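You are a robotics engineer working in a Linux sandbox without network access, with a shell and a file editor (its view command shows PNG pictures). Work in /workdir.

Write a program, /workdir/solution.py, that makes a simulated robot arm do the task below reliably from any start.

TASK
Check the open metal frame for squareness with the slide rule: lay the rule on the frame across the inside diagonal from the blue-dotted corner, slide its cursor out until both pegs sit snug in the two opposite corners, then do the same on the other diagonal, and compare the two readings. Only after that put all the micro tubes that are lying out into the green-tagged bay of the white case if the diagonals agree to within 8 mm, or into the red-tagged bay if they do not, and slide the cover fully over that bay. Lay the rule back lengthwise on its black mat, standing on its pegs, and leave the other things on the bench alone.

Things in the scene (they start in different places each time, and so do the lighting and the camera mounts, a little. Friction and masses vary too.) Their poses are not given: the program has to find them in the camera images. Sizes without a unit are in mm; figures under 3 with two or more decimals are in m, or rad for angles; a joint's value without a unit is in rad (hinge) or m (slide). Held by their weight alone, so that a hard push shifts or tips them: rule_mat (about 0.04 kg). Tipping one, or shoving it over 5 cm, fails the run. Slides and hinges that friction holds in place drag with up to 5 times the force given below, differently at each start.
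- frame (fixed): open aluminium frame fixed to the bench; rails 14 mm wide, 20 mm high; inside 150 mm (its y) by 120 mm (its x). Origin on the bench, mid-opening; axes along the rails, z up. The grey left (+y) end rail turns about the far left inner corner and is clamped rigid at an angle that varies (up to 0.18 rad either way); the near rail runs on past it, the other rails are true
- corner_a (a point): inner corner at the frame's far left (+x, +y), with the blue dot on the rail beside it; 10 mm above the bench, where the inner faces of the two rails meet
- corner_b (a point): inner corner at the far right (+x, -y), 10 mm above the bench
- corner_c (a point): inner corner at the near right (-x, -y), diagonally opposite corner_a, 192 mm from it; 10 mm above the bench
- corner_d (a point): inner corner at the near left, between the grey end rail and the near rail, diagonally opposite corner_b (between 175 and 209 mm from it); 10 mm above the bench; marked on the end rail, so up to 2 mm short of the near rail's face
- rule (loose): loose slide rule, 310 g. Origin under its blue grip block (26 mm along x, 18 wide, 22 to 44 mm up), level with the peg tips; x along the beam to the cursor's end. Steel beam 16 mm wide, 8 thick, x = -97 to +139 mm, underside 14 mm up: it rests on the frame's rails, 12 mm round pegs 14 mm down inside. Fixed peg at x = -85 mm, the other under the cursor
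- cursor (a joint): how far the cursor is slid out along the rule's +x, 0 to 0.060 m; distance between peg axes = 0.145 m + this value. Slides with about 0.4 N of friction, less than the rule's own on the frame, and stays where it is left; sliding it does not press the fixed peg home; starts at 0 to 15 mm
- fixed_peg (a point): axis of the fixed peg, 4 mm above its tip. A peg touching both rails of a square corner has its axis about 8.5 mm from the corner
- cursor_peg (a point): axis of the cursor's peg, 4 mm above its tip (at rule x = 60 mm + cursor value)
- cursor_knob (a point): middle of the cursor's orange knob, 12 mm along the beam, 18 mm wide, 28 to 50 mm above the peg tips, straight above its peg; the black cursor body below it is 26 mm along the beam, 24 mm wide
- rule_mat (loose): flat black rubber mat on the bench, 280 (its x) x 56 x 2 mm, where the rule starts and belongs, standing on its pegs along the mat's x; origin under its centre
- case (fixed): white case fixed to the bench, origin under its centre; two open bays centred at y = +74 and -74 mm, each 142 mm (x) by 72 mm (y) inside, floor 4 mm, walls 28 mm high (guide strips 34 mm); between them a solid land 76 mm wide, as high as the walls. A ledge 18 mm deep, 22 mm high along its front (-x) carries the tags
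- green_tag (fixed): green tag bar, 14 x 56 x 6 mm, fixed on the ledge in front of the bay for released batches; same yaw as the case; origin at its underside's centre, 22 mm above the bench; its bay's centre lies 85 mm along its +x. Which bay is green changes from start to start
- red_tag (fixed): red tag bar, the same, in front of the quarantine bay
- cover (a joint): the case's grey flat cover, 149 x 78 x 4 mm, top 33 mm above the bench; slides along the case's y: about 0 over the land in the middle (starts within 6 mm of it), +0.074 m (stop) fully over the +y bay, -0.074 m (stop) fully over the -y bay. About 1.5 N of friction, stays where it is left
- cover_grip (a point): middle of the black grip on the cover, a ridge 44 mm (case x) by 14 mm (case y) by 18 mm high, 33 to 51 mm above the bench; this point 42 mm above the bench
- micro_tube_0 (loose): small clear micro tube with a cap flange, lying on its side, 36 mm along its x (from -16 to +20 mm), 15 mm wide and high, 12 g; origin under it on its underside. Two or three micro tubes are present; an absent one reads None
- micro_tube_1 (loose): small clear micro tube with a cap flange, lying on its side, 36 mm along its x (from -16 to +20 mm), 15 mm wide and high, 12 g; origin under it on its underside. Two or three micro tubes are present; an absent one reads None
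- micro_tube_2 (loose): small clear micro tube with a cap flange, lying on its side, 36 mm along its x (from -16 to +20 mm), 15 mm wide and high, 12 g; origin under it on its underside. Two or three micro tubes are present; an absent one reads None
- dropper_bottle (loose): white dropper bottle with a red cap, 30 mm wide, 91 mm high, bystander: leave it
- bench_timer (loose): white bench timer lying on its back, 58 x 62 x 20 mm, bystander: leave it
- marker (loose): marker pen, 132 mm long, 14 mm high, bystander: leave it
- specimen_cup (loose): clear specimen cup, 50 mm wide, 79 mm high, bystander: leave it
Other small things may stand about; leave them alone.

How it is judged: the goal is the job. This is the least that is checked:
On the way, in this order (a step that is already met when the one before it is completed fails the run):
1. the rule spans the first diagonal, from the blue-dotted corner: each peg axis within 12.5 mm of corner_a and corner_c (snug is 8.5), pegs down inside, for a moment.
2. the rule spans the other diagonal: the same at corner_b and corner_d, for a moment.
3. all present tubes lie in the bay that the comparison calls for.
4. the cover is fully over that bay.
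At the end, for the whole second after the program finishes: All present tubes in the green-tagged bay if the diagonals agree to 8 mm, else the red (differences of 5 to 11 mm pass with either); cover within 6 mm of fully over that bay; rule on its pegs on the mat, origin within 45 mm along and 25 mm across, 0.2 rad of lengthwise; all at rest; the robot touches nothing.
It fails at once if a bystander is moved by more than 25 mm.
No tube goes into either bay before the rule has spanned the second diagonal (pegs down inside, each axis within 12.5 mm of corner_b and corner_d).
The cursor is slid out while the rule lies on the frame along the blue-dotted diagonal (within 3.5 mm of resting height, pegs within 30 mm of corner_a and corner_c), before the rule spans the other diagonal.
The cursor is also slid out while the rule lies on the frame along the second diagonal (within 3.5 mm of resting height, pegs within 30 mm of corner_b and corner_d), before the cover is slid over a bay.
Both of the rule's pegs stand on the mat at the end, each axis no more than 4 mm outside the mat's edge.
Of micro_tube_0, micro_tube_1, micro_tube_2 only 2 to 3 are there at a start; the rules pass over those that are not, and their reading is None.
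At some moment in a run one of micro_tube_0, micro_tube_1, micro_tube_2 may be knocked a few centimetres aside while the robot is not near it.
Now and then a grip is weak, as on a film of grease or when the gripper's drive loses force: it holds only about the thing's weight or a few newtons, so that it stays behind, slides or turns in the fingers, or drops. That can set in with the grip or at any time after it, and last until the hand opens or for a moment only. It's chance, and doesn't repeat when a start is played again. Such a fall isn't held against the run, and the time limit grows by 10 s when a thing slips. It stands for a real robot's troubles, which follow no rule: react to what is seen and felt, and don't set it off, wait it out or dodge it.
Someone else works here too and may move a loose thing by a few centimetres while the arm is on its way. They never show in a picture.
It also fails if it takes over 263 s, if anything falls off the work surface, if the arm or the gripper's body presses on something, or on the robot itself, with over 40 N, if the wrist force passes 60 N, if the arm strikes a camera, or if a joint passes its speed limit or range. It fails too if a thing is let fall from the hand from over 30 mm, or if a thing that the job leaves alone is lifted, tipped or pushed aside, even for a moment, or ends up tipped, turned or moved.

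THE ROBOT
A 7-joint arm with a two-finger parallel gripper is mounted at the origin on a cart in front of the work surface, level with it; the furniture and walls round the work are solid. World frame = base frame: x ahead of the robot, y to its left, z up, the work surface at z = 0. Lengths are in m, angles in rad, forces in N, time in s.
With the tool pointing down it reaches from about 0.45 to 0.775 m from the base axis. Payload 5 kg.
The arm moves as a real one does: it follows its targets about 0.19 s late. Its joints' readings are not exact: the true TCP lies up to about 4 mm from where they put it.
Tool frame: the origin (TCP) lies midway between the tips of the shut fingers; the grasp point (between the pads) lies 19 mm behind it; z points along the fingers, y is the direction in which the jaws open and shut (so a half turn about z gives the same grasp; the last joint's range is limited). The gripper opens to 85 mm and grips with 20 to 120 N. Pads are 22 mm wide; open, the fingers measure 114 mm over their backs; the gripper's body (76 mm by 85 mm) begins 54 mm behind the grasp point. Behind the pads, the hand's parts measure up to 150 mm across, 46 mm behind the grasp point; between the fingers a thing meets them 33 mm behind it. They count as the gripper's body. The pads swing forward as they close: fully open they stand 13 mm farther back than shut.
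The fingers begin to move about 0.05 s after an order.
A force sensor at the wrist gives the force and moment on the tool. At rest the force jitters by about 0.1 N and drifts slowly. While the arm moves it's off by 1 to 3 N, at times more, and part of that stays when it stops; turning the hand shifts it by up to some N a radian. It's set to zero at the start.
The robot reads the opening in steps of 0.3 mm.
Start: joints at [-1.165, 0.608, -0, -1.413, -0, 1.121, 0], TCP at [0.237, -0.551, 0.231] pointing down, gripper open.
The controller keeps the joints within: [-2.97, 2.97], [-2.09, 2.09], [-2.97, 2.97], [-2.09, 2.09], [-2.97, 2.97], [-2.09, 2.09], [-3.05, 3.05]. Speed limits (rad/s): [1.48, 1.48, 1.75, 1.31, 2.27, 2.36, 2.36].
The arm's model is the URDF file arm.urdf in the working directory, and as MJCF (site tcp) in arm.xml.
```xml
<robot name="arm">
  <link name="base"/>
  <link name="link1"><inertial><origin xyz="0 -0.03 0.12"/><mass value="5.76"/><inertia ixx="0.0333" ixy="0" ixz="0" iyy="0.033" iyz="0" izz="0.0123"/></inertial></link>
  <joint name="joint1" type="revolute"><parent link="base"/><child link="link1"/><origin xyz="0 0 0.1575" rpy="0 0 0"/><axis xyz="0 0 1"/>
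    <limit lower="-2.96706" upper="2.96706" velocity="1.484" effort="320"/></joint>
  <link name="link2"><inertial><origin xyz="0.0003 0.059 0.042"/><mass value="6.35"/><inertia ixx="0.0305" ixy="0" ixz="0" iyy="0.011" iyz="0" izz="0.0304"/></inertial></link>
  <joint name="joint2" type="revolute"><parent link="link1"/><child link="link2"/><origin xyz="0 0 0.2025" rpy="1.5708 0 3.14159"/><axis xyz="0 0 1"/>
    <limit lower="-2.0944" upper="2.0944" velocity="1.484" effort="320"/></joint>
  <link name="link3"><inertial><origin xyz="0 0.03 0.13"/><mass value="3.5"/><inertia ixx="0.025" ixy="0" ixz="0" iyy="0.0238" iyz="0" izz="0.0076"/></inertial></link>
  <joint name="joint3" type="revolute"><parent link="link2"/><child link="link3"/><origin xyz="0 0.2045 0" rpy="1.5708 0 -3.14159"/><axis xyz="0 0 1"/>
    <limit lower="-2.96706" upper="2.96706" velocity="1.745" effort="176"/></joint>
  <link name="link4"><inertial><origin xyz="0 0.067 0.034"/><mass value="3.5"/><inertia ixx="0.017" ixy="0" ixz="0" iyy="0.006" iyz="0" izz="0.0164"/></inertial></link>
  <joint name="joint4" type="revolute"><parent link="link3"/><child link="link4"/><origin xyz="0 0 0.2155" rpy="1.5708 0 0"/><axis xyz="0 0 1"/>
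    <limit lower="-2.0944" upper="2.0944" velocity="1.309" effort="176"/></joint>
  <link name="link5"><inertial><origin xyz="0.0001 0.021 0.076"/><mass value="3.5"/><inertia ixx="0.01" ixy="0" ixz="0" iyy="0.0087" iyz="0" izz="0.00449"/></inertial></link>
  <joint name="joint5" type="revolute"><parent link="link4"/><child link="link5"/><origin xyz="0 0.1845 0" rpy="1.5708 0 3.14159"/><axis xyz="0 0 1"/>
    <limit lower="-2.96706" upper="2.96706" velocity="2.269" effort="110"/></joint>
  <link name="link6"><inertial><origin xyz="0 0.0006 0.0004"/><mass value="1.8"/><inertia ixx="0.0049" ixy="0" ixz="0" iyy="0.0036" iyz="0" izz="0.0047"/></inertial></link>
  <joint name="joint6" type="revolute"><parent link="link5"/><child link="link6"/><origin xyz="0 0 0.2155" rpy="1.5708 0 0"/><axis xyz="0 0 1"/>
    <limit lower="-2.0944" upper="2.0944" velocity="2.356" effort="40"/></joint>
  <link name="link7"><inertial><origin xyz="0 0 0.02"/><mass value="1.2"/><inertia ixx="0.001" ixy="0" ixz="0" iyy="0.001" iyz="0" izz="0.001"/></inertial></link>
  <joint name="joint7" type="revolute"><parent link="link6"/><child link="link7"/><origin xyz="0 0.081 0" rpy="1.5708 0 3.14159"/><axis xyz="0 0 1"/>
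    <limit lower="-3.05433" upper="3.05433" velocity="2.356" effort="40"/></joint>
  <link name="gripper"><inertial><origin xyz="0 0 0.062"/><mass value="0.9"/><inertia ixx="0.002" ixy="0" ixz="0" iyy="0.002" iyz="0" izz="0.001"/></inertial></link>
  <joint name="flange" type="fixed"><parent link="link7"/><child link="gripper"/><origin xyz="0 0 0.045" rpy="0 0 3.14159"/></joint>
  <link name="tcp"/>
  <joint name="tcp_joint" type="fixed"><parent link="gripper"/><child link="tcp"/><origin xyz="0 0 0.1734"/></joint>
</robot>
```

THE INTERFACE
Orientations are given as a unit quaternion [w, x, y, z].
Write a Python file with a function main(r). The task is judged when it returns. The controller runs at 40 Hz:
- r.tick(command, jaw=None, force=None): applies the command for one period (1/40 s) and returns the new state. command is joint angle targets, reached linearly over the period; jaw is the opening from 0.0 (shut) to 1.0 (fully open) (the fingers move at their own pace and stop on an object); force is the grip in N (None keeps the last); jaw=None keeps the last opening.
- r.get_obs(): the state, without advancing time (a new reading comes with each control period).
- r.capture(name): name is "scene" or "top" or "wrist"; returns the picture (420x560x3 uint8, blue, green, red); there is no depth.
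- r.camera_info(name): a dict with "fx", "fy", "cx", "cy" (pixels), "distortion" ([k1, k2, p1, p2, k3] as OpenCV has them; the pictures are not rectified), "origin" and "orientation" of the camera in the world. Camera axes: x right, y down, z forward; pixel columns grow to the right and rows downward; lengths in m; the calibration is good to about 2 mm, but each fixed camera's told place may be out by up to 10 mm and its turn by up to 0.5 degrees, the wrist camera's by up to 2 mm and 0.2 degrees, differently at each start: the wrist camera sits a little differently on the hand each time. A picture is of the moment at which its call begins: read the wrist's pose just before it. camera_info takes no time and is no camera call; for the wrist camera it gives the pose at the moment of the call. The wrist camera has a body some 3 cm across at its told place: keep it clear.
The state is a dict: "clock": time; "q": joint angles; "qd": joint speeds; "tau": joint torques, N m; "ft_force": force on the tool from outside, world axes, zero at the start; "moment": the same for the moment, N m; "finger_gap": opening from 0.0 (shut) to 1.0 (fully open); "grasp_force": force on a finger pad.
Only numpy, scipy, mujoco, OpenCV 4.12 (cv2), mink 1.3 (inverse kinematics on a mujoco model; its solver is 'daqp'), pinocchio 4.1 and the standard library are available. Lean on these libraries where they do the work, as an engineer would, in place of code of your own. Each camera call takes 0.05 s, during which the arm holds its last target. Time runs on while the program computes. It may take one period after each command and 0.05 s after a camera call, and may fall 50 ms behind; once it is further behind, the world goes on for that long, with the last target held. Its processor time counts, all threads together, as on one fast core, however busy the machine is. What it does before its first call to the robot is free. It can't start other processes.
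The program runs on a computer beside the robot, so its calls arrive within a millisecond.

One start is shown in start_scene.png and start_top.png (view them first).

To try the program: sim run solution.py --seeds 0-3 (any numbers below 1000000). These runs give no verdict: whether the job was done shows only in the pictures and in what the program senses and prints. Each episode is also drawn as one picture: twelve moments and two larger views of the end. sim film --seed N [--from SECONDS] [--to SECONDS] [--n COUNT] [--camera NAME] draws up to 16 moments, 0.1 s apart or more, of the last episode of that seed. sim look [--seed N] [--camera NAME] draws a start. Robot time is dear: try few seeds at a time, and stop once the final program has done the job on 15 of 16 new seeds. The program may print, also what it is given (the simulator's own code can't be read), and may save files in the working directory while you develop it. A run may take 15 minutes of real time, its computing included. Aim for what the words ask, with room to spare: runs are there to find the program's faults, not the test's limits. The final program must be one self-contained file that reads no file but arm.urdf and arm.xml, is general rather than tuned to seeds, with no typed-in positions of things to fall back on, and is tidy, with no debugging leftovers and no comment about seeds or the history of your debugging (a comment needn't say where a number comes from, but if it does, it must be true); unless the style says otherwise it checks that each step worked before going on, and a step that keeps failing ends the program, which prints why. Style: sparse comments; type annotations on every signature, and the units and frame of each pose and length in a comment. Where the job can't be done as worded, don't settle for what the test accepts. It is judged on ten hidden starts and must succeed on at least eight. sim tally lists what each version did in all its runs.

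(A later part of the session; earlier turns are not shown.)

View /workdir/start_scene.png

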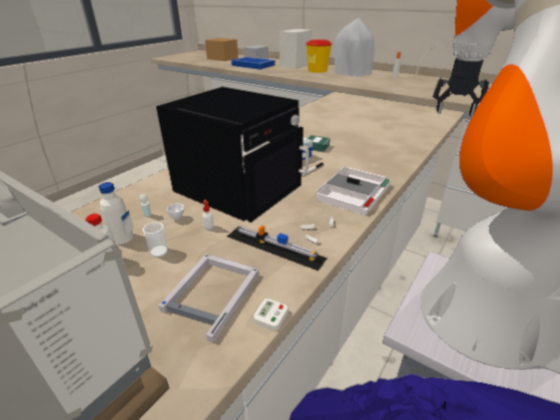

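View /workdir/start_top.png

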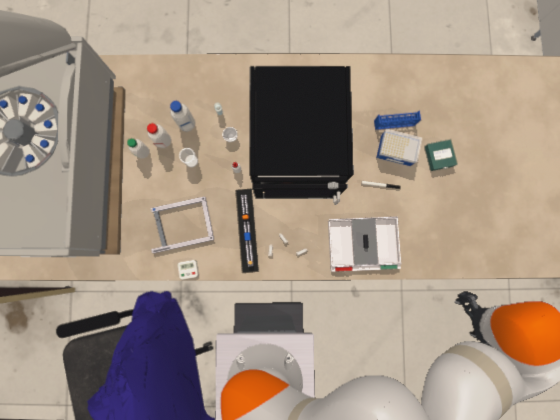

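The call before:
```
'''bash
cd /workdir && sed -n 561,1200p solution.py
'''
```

```text
        self.pose = self.actual()
        self.nod = 0.0  # rad, tilt about the jaws' axis, camera side up
        self.jaw, self.grip_force = 1.0, 40.0
        self.camera_trim = np.zeros(2)  # m, along and to the left of the hand's heading

    @property
    def gap(self) -> float:
        return self.state["finger_gap"] * STROKE

    def grip_is_firm(self) -> bool:
        return self.state["grasp_force"] > 0.65 * self.grip_force

    def actual(self) -> Array:
        """The hand pose by the joint readings; it trails the commanded one."""
        self.measured.update(self.state["q"])
        tcp = self.measured.get_transform_frame_to_world("tcp", "site")
        yaw = bearing(tcp.rotation().as_matrix()[:, 0])
        return np.r_[tcp.translation(), self.pose[3] + wrap(yaw - self.pose[3])]

    def step(self, pose: Array) -> None:
        self.pose = pose
        side = bearing(pose)
        # Close to the base the hand leans, since the elbow cannot fold any further.
        closest = np.sqrt(0.427 ** 2 - (pose[2] - 0.06) ** 2)
        lean = max(0.0, closest - np.hypot(*pose[:2])) / 0.3
        turn = (Rotation.from_euler("ZYZ", [side, lean, pose[3] - side])
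                * Rotation.from_euler("XY", [np.pi, self.nod]))
        self.tcp_task.set_target(mink.SE3.from_rotation_and_translation(
            mink.SO3.from_matrix(turn.as_matrix()), pose[:3]))
        # Swinging the elbow out extends the last joint's range.
        swing = np.sign(pose[3] - side) * 0.45 * max(0.0, abs(pose[3] - side) - 2.3) ** 2
        self.elbow_task.set_target(np.array([0, 0, swing, 0, 0, 0, 0]))
        start = self.commanded.q
        for _ in range(2):
            velocity = mink.solve_ik(self.commanded, [self.tcp_task, self.elbow_task], PERIOD, "daqp",
                                     damping=1e-8, limits=self.limits)
            self.commanded.integrate_inplace(velocity, PERIOD)
        change = self.commanded.q - start
        ticks = 1 + int(np.max(np.abs(change) / (0.85 * JOINT_SPEEDS * PERIOD)))
        for tick in range(1, ticks + 1):
            self.state = self.robot.tick(start + change * tick / ticks, self.jaw, self.grip_force)

    def wait(self, seconds: float) -> None:
        for _ in range(round(seconds / PERIOD)):
            self.step(self.pose)

    def brake(self, stop: Array) -> None:
        """Halt at a pose just passed, briefly commanding the reverse to beat the arm's lag."""
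        reverse = stop + np.clip(stop - self.pose, -0.02, 0.02)
        for pose in (reverse, reverse, reverse, stop):
            self.step(pose)

    def rest_force(self) -> Array:
        """Wait for the arm to catch up and return the wrist force (N, world)."""
        self.wait(0.3)
        forces = []
        for _ in range(4):
            self.step(self.pose)
            forces.append(self.state["ft_force"])
        return np.mean(forces, axis=0)

    def move(self, goal: Array, speed: float = 0.3, swivel: float = 1.6, limit: float = 20.0,
             nod: float = 0.0, holding: Callable[[], bool] | None = None) -> None:
        """Straight move with top speeds in m/s and rad/s; brakes and fails on a bump or a slip."""
        start, start_nod, zero = self.pose, self.nod, self.state["ft_force"]
        turn = abs(goal[3] - bearing(goal) - start[3] + bearing(start)) + 3 * abs(nod - start_nod)
        cruise = max(distance(goal[:3], start[:3]) / speed, turn / swivel)
        ramp = 0.12 + min(cruise, 0.3)
        times = np.arange(PERIOD / 2, max(cruise + ramp, 2 * ramp), PERIOD)
        rates = np.sin(np.pi / 2 * np.minimum(np.minimum(times, times[::-1]) / ramp, 1)) ** 2
        for share in np.cumsum(rates) / rates.sum():
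            self.nod = start_nod + (nod - start_nod) * share
            self.step(start + (goal - start) * share)
            bumped = distance(self.state["ft_force"], zero) > limit
            if bumped or (holding is not None and not holding()):
                self.brake(self.actual())
                raise Failed("the hand ran into something") if bumped else Slipped("the grip slipped")

    def set_height(self, z: float, **how: Any) -> None:
        self.move(np.r_[self.pose[:2], z, self.pose[3]], **how)

    def travel(self, xy: Array, z: float, yaw: float, gap: float = STROKE) -> None:
        """Rise clear of the work if need be, open the jaws, go to a pose and come to rest."""
        if self.pose[2] < 0.06:
            self.set_height(0.085, nod=self.nod)
        self.open(gap)
        self.move(np.r_[xy, z, yaw])
        self.wait(0.4)

    def touch(self, way: Array, reach: float, force: float, zero: Array, speed: float = 0.004,
              holding: Callable[[], bool] | None = None) -> bool:
        """Creep along way (pose change per metre) until it resists, then ease off to a light contact."""
        start = self.pose
        for ahead in np.arange(0, reach + 0.25 * speed, speed * PERIOD):
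            self.step(start + way * min(ahead, reach))
            if holding is not None and not holding():
                self.brake(self.actual())
                raise Slipped("the grip slipped")
            if (zero - self.state["ft_force"]) @ way[:3] > force:
                self.brake(start + way * ((self.actual() - start)[:3] @ way[:3]))
                for _ in range(8):
                    self.wait(0.25)
                    if (zero - self.state["ft_force"]) @ way[:3] < 0.7 * force:
                        break
                    self.step(self.pose - way * 0.0002)
                return True
        return False

    def descend(self, z: float, speed: float = CREEP, force: float = 5.0,
                holding: Callable[[], bool] | None = None) -> bool:
        """Go down to a height unless something is in the way; tells whether it was."""
        zero = self.rest_force()
        return self.touch(DOWN, self.pose[2] - z, force, zero, speed, holding)

    def open(self, gap: float) -> None:
        self.jaw = min(gap / STROKE, 1.0)

    def settle_jaws(self) -> None:
        self.wait(0.2)
        for _ in range(20):
            before = self.gap
            self.wait(0.1)
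            if abs(self.gap - before) < 0.0004:
                return

    def release(self, gap: float) -> None:
        self.open(gap)
        self.settle_jaws()

    def grip(self, force: float, narrowest: float, widest: float) -> None:
        self.jaw, self.grip_force = 0.0, force
        self.settle_jaws()
        if not narrowest < self.gap < widest:
            raise Failed(f"the jaws closed to an unexpected {self.gap * 1000:.1f} mm")

    def picture(self, name: str = "wrist") -> Picture:
        info = dict(self.robot.camera_info(name))
        if name == "wrist":
            info["origin"] = info["origin"] + np.r_[turned(self.camera_trim, self.pose[3]), 0.0]
        return Picture(self.robot.capture(name), info)


def reachable_yaw(yaw: float, xy: Array, near: float, period: float = 2 * np.pi) -> float:
    """The equivalent of a hand yaw that the wrist can take at xy and that lies closest to near."""
    options = [wrap(yaw) + k * period for k in range(-2, 3)]
    return min((o for o in options if abs(o - bearing(xy)) <= YAW_RANGE), key=lambda o: abs(o - near))


class RuleHold:
    """Watches the gripped rule by the pad force and by where its block and cap lie in the picture."""

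    def __init__(self, arm: Arm, depth: float) -> None:
        self.arm, self.seen_at = arm, arm.state["clock"]
        self.depth = depth  # m, from the TCP down to the peg tips
        self.block, self.cap = self.parts()

    def parts(self) -> tuple[Blob, Blob]:
        pose, picture = self.arm.actual(), self.arm.picture()
        tips = pose[2] - self.depth
        cap_z = tips + CAP_Z - FIXED_PEG_X * self.arm.nod
        block = nearest(picture.blobs(picture.blue, tips + BLOCK_Z, 200, 2000), pose[:2], 0.025)
        cap = nearest(picture.blobs(picture.warm, cap_z, 60, 250), pose[:2] - FIXED_PEG_X * heading(pose[3]), 0.02)
        return require(block, "the block in the hand"), require(cap, "the fixed peg")

    def peg(self) -> Array | None:
        """Where the fixed peg is (m, world), unless the rule has shifted in the hand."""
        self.seen_at = self.arm.state["clock"]
        try:
            block, cap = self.parts()
        except Failed:
            return None
        shifts = [np.abs(new.reach - old.reach).mean() for new, old in ((block, self.block), (cap, self.cap))]
        DBG.append(np.array(shifts) * 350)
        return cap.xy if max(shifts) < IN_HAND_SHIFT else None

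    def is_good(self) -> bool:
        due = self.arm.state["clock"] - self.seen_at > 0.35
        return self.arm.grip_is_firm() and (not due or self.peg() is not None)

    def move(self, goal: Array, speed: float = 0.09, limit: float = 9.0, nod: float = 0.0) -> None:
        """Carry the rule, going on after a falter in the grip that has not shifted it."""
        try:
            self.arm.move(goal, speed, 0.8, limit, nod, self.is_good)
        except Slipped:
            self.arm.wait(0.3)
            if not self.arm.grip_is_firm() or self.peg() is None:
                raise
            print("DBG falter", self.arm.state["clock"])
            self.arm.move(goal, speed, 0.8, limit, nod, self.is_good)


DBG = []
IN_HAND_SHIFT = 0.0045

# ---------------------------------------------------------------- the job

class Job:
    """The steps of the task. Near the oven the hand keeps its camera towards the robot."""

    def __init__(self, robot: Any) -> None:
        self.arm = Arm(robot)
        top, scene = self.arm.picture("top"), self.arm.picture("scene")
        self.rule = require(spot_rule(top) or spot_rule(scene), "the rule")
        self.frame = require(spot_frame(top), "the frame")
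        self.case = require(spot_case(top) or spot_case(scene), "the case")
        self.mat_xy, self.mat_yaw = self.rule.at(-RULE_ON_MAT_X), self.rule.yaw  # m and rad, world
        self.rule_is_level = True
        self.cover = 0.0  # m, along the case's y
        self.case_view = np.zeros(4)  # hand pose from which the empty case was seen
        self.empty_case: Picture | None = None
        self.filed: list[Tube] = []
        self.first_seen: list[Tube] = []
        self.false_sightings: list[Tube] = []
        self.finger_margin = 0.002  # m

    def run(self) -> None:
        self.attempt("survey the frame", self.survey_frame)
        first = self.attempt("measure the blue-dotted diagonal", lambda: self.measure(0))
        second = self.attempt("measure the other diagonal", lambda: self.measure(1))
        square = abs(first - second) <= AGREEMENT
        print(f"the rule reads {first * 1000:.1f} and {second * 1000:.1f} mm: {'green' if square else 'red'} bay")
        self.attempt("survey the case", self.survey_case)
        side = self.case.green_side if square else -self.case.green_side
        self.attempt("file the tubes", lambda: self.file_tubes(side), tries=7)
        self.attempt("close the cover", lambda: self.close_cover(side))
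        self.attempt("put the rule back", self.return_rule)

    def attempt(self, what: str, action: Callable[[], Any], tries: int = 5) -> Any:
        for _ in range(tries):
            try:
                return action()
            except Failed as trouble:
                print(f"at {self.arm.state['clock']:.0f} s, trying to {what}: {trouble}")
                if self.arm.jaw == 0:
                    self.arm.release(self.arm.gap + 0.008)
                self.arm.set_height(max(self.arm.pose[2], 0.085), speed=0.15, limit=np.inf, nod=self.arm.nod)
        raise Failed(f"could not {what} in {tries} tries")

    # The frame and the rule. Corners are numbered a = 0, b = 1, c = 2, d = 3.

    def diagonal_yaw(self, corner: int) -> float:
        """Hand yaw with the fixed peg in a corner and the rule pointing at the opposite one."""
        return bearing(self.frame.home(corner) - self.frame.home(corner + 2))

    def survey_frame(self) -> None:
        """See the frame with the hand turned two ways, which also shows the camera's mounting error."""
        views = []
        for corner in (1, 0):
            yaw = self.diagonal_yaw(corner)
            self.arm.travel(self.frame.xy - 0.025 * heading(yaw), LOOK_Z, yaw)
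            picture = self.arm.picture()
            self.frame = require(fit_frame(picture, spot_frame(picture) or self.frame), "the frame")
            views.append((self.frame.xy, turned(np.eye(2), yaw).T))
        (first, first_axes), (second, second_axes) = views
        trim = np.linalg.solve(second_axes - first_axes, first - second)
        if np.linalg.norm(trim) > 0.007:
            raise Failed("two views of the frame disagree")
        self.arm.camera_trim = trim
        self.frame.xy = second + second_axes @ trim
        print("DBG trim", (trim*1000).round(2), "skew", round(self.frame.skew,3), "z", round(self.frame.z*1000,1))

    def look_at_rule(self, near_yaw: float) -> Picture:
        """Update the rule's pose, from a hand yaw as close to near_yaw as the rule's heading allows."""
        height = LOOK_Z
        for _ in range(4):
            aim = replace(self.rule, pitch=0.0, roll=0.0)
            xy = aim.at(0.02)
            self.arm.travel(xy, height, reachable_yaw(aim.yaw + np.pi, xy, near_yaw))
            picture = self.arm.picture()
            seen = find_rule(picture, aim, free_tilt=True)
            if self.rule_is_level and (seen is None or max(abs(seen.pitch), abs(seen.roll)) < 0.09):
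                seen = find_rule(picture, aim)
            self.rule = seen or spot_rule(picture, aim.xy) or aim
            centred = distance(self.rule.xy, aim.xy) < 0.02 and abs(wrap(self.rule.yaw - aim.yaw)) < 0.15
            if seen and centred and height == LOOK_Z:
                return picture
            height = LOOK_Z + 0.07 if self.rule is aim else LOOK_Z
        raise Failed("the rule is not to be seen standing upright")

    def grip_rule(self, by_knob: bool) -> None:
        """Check the rule's pose from close above, then grip its knob or its block."""
        def grip_pose() -> Array:
            x = CURSOR_PEG_X + self.rule.cursor if by_knob else 0.0
            z = self.rule.z - x * self.rule.pitch + (KNOB_GRIP_Z if by_knob else BLOCK_GRIP_Z)
            xy = self.rule.at(x + (z - self.rule.z - BLOCK_Z) * self.rule.pitch)
            return np.r_[xy, z, reachable_yaw(self.rule.yaw + np.pi, xy, self.arm.pose[3])]

        aim = grip_pose()
        self.arm.travel(aim[:2], 0.095, aim[3], gap=0.06)
        self.rule = require(find_rule(self.arm.picture(), self.rule), "the rule")
        goal = grip_pose()
        if distance(goal[:2], aim[:2]) > 0.012:
            raise Failed("the rule has been moved")
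        self.arm.open(RULE_GAP)
        self.arm.move(np.r_[goal[:2], self.rule.z + 0.057, goal[3]], nod=self.rule.pitch)
        stages = [(goal[2], 0.03)]
        if not by_knob and self.frame.rail_distance(goal[:2]) < 0.032:
            stages = [(max(goal[2], self.frame.z + RAIL_Z + 0.005), 0.03), (goal[2], CREEP)]
< truncated lines 299-329 >
...here it should")
        except Failed:
            self.put_rule_down()
            raise
        finally:
            print("DBG hold", np.max(DBG, axis=0).round(2) if DBG else None, round(self.rule.pitch,3), round(self.rule.roll,3)); DBG.clear()
        self.rule = Rule(origin, rest_z, yaw, self.rule.cursor)
        self.rule_is_level = True

    def put_rule_down(self) -> None:
        """Lower a badly held rule until it rests, with the pads close beside it to keep it upright."""
        def lower_and_loosen() -> None:
            self.arm.grip_force = 20.0
            self.arm.descend(self.frame.z + BLOCK_GRIP_Z, force=8.0)
            self.arm.release(0.021)

        self.rule = Rule(self.arm.pose[:2], self.frame.z + ON_FRAME, self.arm.pose[3] + np.pi, self.rule.cursor)
        self.rule_is_level = False
        shifts = patch_of_bench(np.zeros(2), 80).reshape(-1, 2)
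        # A peg on a rail's edge would topple the rule, and a rail beside the block would bar the fingers.
        room = np.min([self.frame.rail_distance(self.rule.xy + shifts) - 0.026]
                      + [self.frame.rail_distance(peg + shifts) - PEG_RADIUS for peg in self.rule.pegs()], axis=0)
        lower_and_loosen()
        if room[len(room) // 2] < 0:
            if self.arm.descend(self.frame.z + BLOCK_GRIP_Z):
                self.arm.set_height(self.arm.pose[2] + 0.002)
            self.arm.grip(80.0, *RULE_WIDTHS)
            self.arm.set_height(self.frame.z + RAIL_Z + CARRIED, speed=0.04, limit=35.0)
            shift = shifts[np.argmin(np.linalg.norm(shifts, axis=1) + (room < 0.005))]
            self.arm.touch(np.r_[unit(shift), 0.0, 0.0], np.linalg.norm(shift), 6.0, self.arm.rest_force(), 0.03)
            self.rule.xy = self.arm.pose[:2]
            self.arm.descend(self.arm.pose[2] - 0.018, speed=0.018)
            lower_and_loosen()
        self.arm.release(0.026)

    def seat_peg(self, rails: Array, zero: Array, force: float, pivot: Array | None = None) -> None:
        """Slide a peg along one rail until it meets the other, then along that one into the corner."""
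        for rail in rails:
            swing = 0.0
            if pivot is not None:
                lever = self.arm.pose[:2] - pivot
                swing = turned(lever, np.pi / 2) @ rail / (lever @ lever)
            if not self.arm.touch(np.r_[rail, 0.0, swing], 0.01, force, zero):
                raise Failed("the peg did not meet the rail")

    def lay_rule(self, corner: int) -> None:
        """Lay the rule on a diagonal and press its fixed peg home."""
        home, far = self.frame.home(corner), self.frame.home(corner + 2)
        along = unit(far - home)
        spare = distance(home, far) - distance(*self.rule.pegs())
        peg = home + along * np.clip(spare / 2, 0.003, 0.006)
        self.carry_rule(peg, bearing(along), self.frame.z + ON_FRAME)
        self.arm.set_height(self.arm.pose[2] + 0.001)
        self.seat_peg(self.frame.rails(corner), self.arm.rest_force(), 3.0)
        self.arm.descend(self.arm.pose[2] - 0.001, speed=0.004, force=3.0)
        self.arm.release(RULE_GAP)

    def check_pegs(self, corner: int) -> tuple[bool, bool]:
        """Whether the fixed peg and the cursor's peg sit snug on a diagonal, down inside the frame."""
        picture = self.look_at_rule(self.diagonal_yaw(corner))
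        aimed = abs(wrap(self.rule.yaw + np.pi - self.diagonal_yaw(corner))) < 0.06
        fixed, cursor = self.rule.pegs()
        if not (self.rule_is_level and aimed and distance(fixed, self.frame.home(corner)) < 0.008):
            return False, False
        self.frame = fit_frame(picture, self.frame, self.rule) or self.frame
        print("DBG", corner, [round(float(self.frame.slack(p)) * 1000, 2) for p in (fixed, cursor)], round(1000*(self.rule.z - self.frame.z),1), round(self.rule.cursor*1000,2), round(1000*(distance(self.frame.home(corner), self.frame.home(corner+2))-.145),2))
        down = abs(self.rule.z - self.frame.z - ON_FRAME) < 0.005
        return down and self.frame.slack(fixed) < SNUG, self.frame.slack(cursor) < SNUG

    def slide_cursor(self, peg: Array) -> Array:
        """Grip the knob and bring its peg to a point; returns the wrist force before sliding."""
        fixed, cursor = self.rule.pegs()
        shift = np.r_[peg - cursor, -self.rule.pitch * (peg - cursor) @ heading(self.rule.yaw),
                      wrap(bearing(peg - fixed) - self.rule.yaw)]
        self.grip_rule(by_knob=True)
        zero = self.arm.rest_force()
        self.arm.move(self.arm.pose + shift, speed=0.025, limit=14.0, nod=self.arm.nod)
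        return zero

    def slide_out(self, corner: int) -> None:
        rails = self.frame.rails(corner + 2)
        zero = self.slide_cursor(self.frame.home(corner + 2) - 0.0025 * rails.sum(axis=0))
        self.seat_peg(rails, zero, 6.0, pivot=self.rule.pegs()[0])
        self.arm.release(RULE_GAP)

    def shorten_rule(self, longest: float) -> None:
        """Slide the cursor back in if it is out by more than longest (m)."""
        if self.rule.cursor <= longest:
            return
        self.slide_cursor(self.rule.at(CURSOR_PEG_X + 0.001))
        self.arm.wait(0.25)
        self.arm.release(RULE_GAP)
        self.look_at_rule(self.arm.pose[3])
        if self.rule.cursor > longest:
            raise Failed("the cursor did not slide back")

    def measure(self, corner: int) -> float:
        """The distance between the pegs (m) when snug on the diagonal from a corner."""
        if not self.check_pegs(corner)[0]:
            span = distance(self.frame.home(corner), self.frame.home(corner + 2))
            self.shorten_rule(np.clip(span - (CURSOR_PEG_X - FIXED_PEG_X) - 0.011, 0.005, 0.02))
            self.lay_rule(corner)
            if not self.check_pegs(corner)[0]:
                raise Failed("the fixed peg is not home")
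        self.slide_out(corner)
        if not all(self.check_pegs(corner)):
            raise Failed("the pegs are not snug")
        return distance(*self.rule.pegs())

    def return_rule(self) -> None:
        if distance(self.rule.xy, self.mat_xy) > 0.1:
            xy = self.mat_xy - (0.01, 0.0)
            self.arm.travel(xy, LOOK_Z + 0.07, -np.pi)
            mat = find_mat(self.arm.picture(), self.mat_xy, self.frame.z + ON_MAT)
            self.mat_xy, self.mat_yaw = require(mat, "the mat")
        self.look_at_rule(-np.pi / 2)
        self.shorten_rule(0.02)
        peg = self.mat_xy + (RULE_ON_MAT_X + FIXED_PEG_X) * heading(self.mat_yaw)
        self.carry_rule(peg, self.mat_yaw, self.frame.z + ON_MAT)
        self.arm.release(RULE_GAP)
        self.look_at_rule(self.arm.pose[3])
        along, across = turned(self.rule.xy - self.mat_xy, -self.mat_yaw)
        twist = wrap(self.rule.yaw - self.mat_yaw)
        print("DBG mat", round(along,4), round(across,4), round(twist,3), self.rule.pitch, self.rule.roll)
        if abs(along) > 0.035 or abs(across) > 0.012 or max(abs(twist), abs(self.rule.roll)) > 0.08:
            raise Failed("the rule does not stand squarely on its mat")

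    # The case and the tubes.

    def look_at_case(self) -> Picture:
        self.arm.travel(self.case_view[:2], *self.case_view[2:])
        self.arm.wait(0.3)
        return self.arm.picture()

    def survey_case(self) -> None:
        xy = self.case.at(0.005, 0.0)
        self.case_view = np.r_[xy, LOOK_Z + 0.02, reachable_yaw(self.case.yaw + np.pi, xy, -np.pi)]
        self.empty_case = self.look_at_case()
        self.case = require(find_case(self.empty_case), "the case")
        self.cover = find_cover(self.empty_case, self.case)

    def open_bench(self) -> Array:
        """The middle of the stretch between the case and the mat (m, world)."""
        return (self.case.at(0.0, 0.118) + self.mat_xy) / 2

    def look_at_bench(self) -> list[Tube]:
        self.arm.travel(self.open_bench(), LOOK_Z + 0.04, -np.pi)
        return tubes_on_bench(self.arm.picture(), patch_of_bench(self.open_bench(), 160), self.case)

    def strays(self, side: float) -> list[Tube]:
        """Tubes in, on or beside the case but not in the bay; notes where those in the bay lie."""
        picture = self.look_at_case()
        seen = tubes_on_case(picture, self.empty_case, self.case, self.cover)
        inside = [tube for tube in seen if tube.z < COVER_Z / 2 and self.case.local(tube.xy)[1] * side > 0]
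        print("DBG case", [((self.case.local(t.xy)*1000).round().tolist(), round(t.z,3)) for t in seen])
        if len(inside) >= len(self.filed):
            self.filed = inside
        beside = tubes_on_bench(picture, patch_of_bench(self.case.xy, 190), self.case)
        return [tube for tube in seen if all(tube is not other for other in inside)] + beside

    def credible(self, tubes: list[Tube]) -> list[Tube]:
        return [tube for tube in tubes if not nearest(self.false_sightings, tube.xy, 0.006)]

    def pick_tube(self, tubes: list[Tube]) -> TubeGrip:
        """Grip whichever of the tubes is the easiest to get at."""
        grip = plan_grip(tubes, lambda z: self.case.obstacles(self.cover, z), self.finger_margin)
        walls = self.case.obstacles(self.cover, grip.tube.z)
        on_case = self.case.covers(grip.tube.xy)
        yaw = reachable_yaw(grip.yaw(), grip.xy(), bearing(grip.xy()) - YAW_RANGE + np.pi / 2 + 0.05, np.pi)
        self.arm.travel(grip.xy() - 0.012 * heading(yaw), 0.07, yaw, gap=0.06)
        if not on_case:
            seen = tubes_on_bench(self.arm.picture(), patch_of_bench(grip.tube.xy, 70), self.case)
            tube = nearest(seen, grip.tube.xy, 0.01)
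            if tube is None:
                self.false_sightings.append(grip.tube)
                raise Failed("there is no tube where one was seen")
            turn = wrap(2 * (tube.yaw - grip.tube.yaw)) / 2
            grip.tube, yaw = replace(tube, yaw=grip.tube.yaw + turn), yaw + turn
        self.arm.open(grip.gap)
        self.arm.move(np.r_[grip.xy(), self.arm.pose[2], yaw])
        cramped = on_case or finger_room(grip.xy(), yaw, grip.gap, walls) < 0.015
        self.arm.set_height(max(grip.tube.z + 0.02, 0.04 * cramped), speed=0.15)
        if not self.arm.descend(grip.tube.z + 0.005):
            self.arm.descend(grip.tube.z - 0.005, speed=0.004, force=2.5)
        if self.arm.pose[2] > grip.tube.z + 0.007:
            self.finger_margin += 0.002
            raise Failed("something is in the fingers' way")
        # The pads swing forward as they close.
        self.arm.set_height(self.arm.pose[2] + 0.0005 + 0.07 * grip.gap)
        self.arm.wait(0.15)
        zero = self.arm.state["ft_force"]
        self.arm.grip(20.0, 0.008, 0.042)
        if distance(self.arm.state["ft_force"][:2], zero[:2]) > 8.0:
            self.finger_margin += 0.002
            self.arm.release(grip.gap)
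            raise Failed("the jaws caught on something fixed")
        return grip

    def carry_tube(self, spot: Array, floor: float, yaw: float) -> None:
        """Lay the gripped tube on a surface; if the grip weakens over the bench, lay it down there."""
        def in_hand() -> bool:
            return self.arm.gap > 0.007

        def near_case() -> bool:
            return bool(self.case.covers(self.arm.pose[:2], 0.03))

        def holding() -> bool:
            return in_hand() and (self.arm.grip_is_firm() or near_case())

        def lower(z: float) -> None:
            if not self.arm.descend(z + 0.02, 0.02, 4.0, in_hand):
                self.arm.descend(z + 0.006, CREEP, 4.0, in_hand)

        try:
            self.arm.set_height(TUBE_CARRY_Z, speed=0.15, holding=holding)
            self.arm.move(np.r_[spot, TUBE_CARRY_Z, yaw], holding=holding)
            self.arm.set_height(0.04, speed=0.1, holding=in_hand)
        except Failed:
            self.arm.wait(0.4)
            if in_hand() and near_case():
                self.arm.descend(self.case.z + FLOOR_Z + 0.006, holding=in_hand)
            elif in_hand():
                lower(self.case.z + ON_MAT)
            raise
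        lower(floor)
        if self.arm.pose[2] > floor + 0.022:
            raise Failed("the tube met something on its way down")
        self.arm.release(self.arm.gap + 0.008)

    def file_tubes(self, side: float) -> None:
        slots = [self.case.at(x, side * BAY_Y + y)
                 for y in (0, -0.007, 0.007) for x in np.linspace(0.044, -0.044, 23)]
        if self.first_seen:
            self.strays(side)
        for _ in range(8):
            tubes = self.credible(self.look_at_bench())
            print("DBG tubes", len(tubes), self.arm.state['clock'])
            self.first_seen = self.first_seen or tubes
            tubes = tubes or self.credible(self.strays(side))
            if not tubes:
                if len(self.filed) >= max(len(self.credible(self.first_seen)), 2):
                    return
                self.false_sightings.clear()
                raise Failed("a tube is missing")
            grip = self.pick_tube(tubes)
            if self.arm.gap > 0.02:  # held by its ends: lay it on the open bench for a better grip
                spots = self.open_bench() + grid(np.array([0, -0.04]), np.array([0, 0.04, -0.04])).reshape(-1, 2)
                self.carry_tube(free_spot(spots, np.pi / 2, tubes), self.case.z, -np.pi)
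                continue
            slot = free_spot(np.array(slots), self.case.yaw, self.filed)
            yaw = reachable_yaw(self.case.yaw + np.pi, slot, -np.pi)
            overhang = (grip.tube.xy - grip.xy()) @ heading(self.arm.pose[3])
            self.carry_tube(slot - overhang * heading(yaw), self.case.z + FLOOR_Z, yaw)
            self.filed.append(Tube(slot, self.case.z + FLOOR_Z, self.case.yaw))
        raise Failed("tubes are still lying out")

    def close_cover(self, side: float) -> None:
        yaw, z = self.case_view[3], self.case.z + COVER_GRIP_Z
        self.arm.travel(self.case.at(0.0, self.cover), 0.06, yaw, gap=0.045)
        try:
            if self.arm.descend(z, speed=0.02):
                raise Failed("something is in the fingers' way")
            zero = self.arm.rest_force()
            self.arm.grip(25.0, 0.010, 0.018)
            self.arm.move(np.r_[self.case.at(0.0, side * (BAY_Y - 0.004)), z, yaw], speed=0.04)
            self.arm.touch(np.r_[side * heading(self.case.yaw + np.pi / 2), 0.0, 0.0], 0.009, 13.0, zero)
        finally:
            self.arm.release(0.035)
            self.arm.travel(self.case.at(0.0, side * 0.04), LOOK_Z, yaw)
            self.cover = find_cover(self.arm.picture(), self.case)
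        print("DBG cover", round(self.cover,4))
        if abs(self.cover - side * BAY_Y) > 0.004:
            raise Failed("the cover is not fully over the bay")


def require(found: Any, what: str) -> Any:
    if found is None:
        raise Failed(f"cannot see {what}")
    return found


def main(r: Any) -> None:
    try:
        Job(r).run()
        print("done")
    except Failed as trouble:
        print(f"stopped: {trouble}")
```

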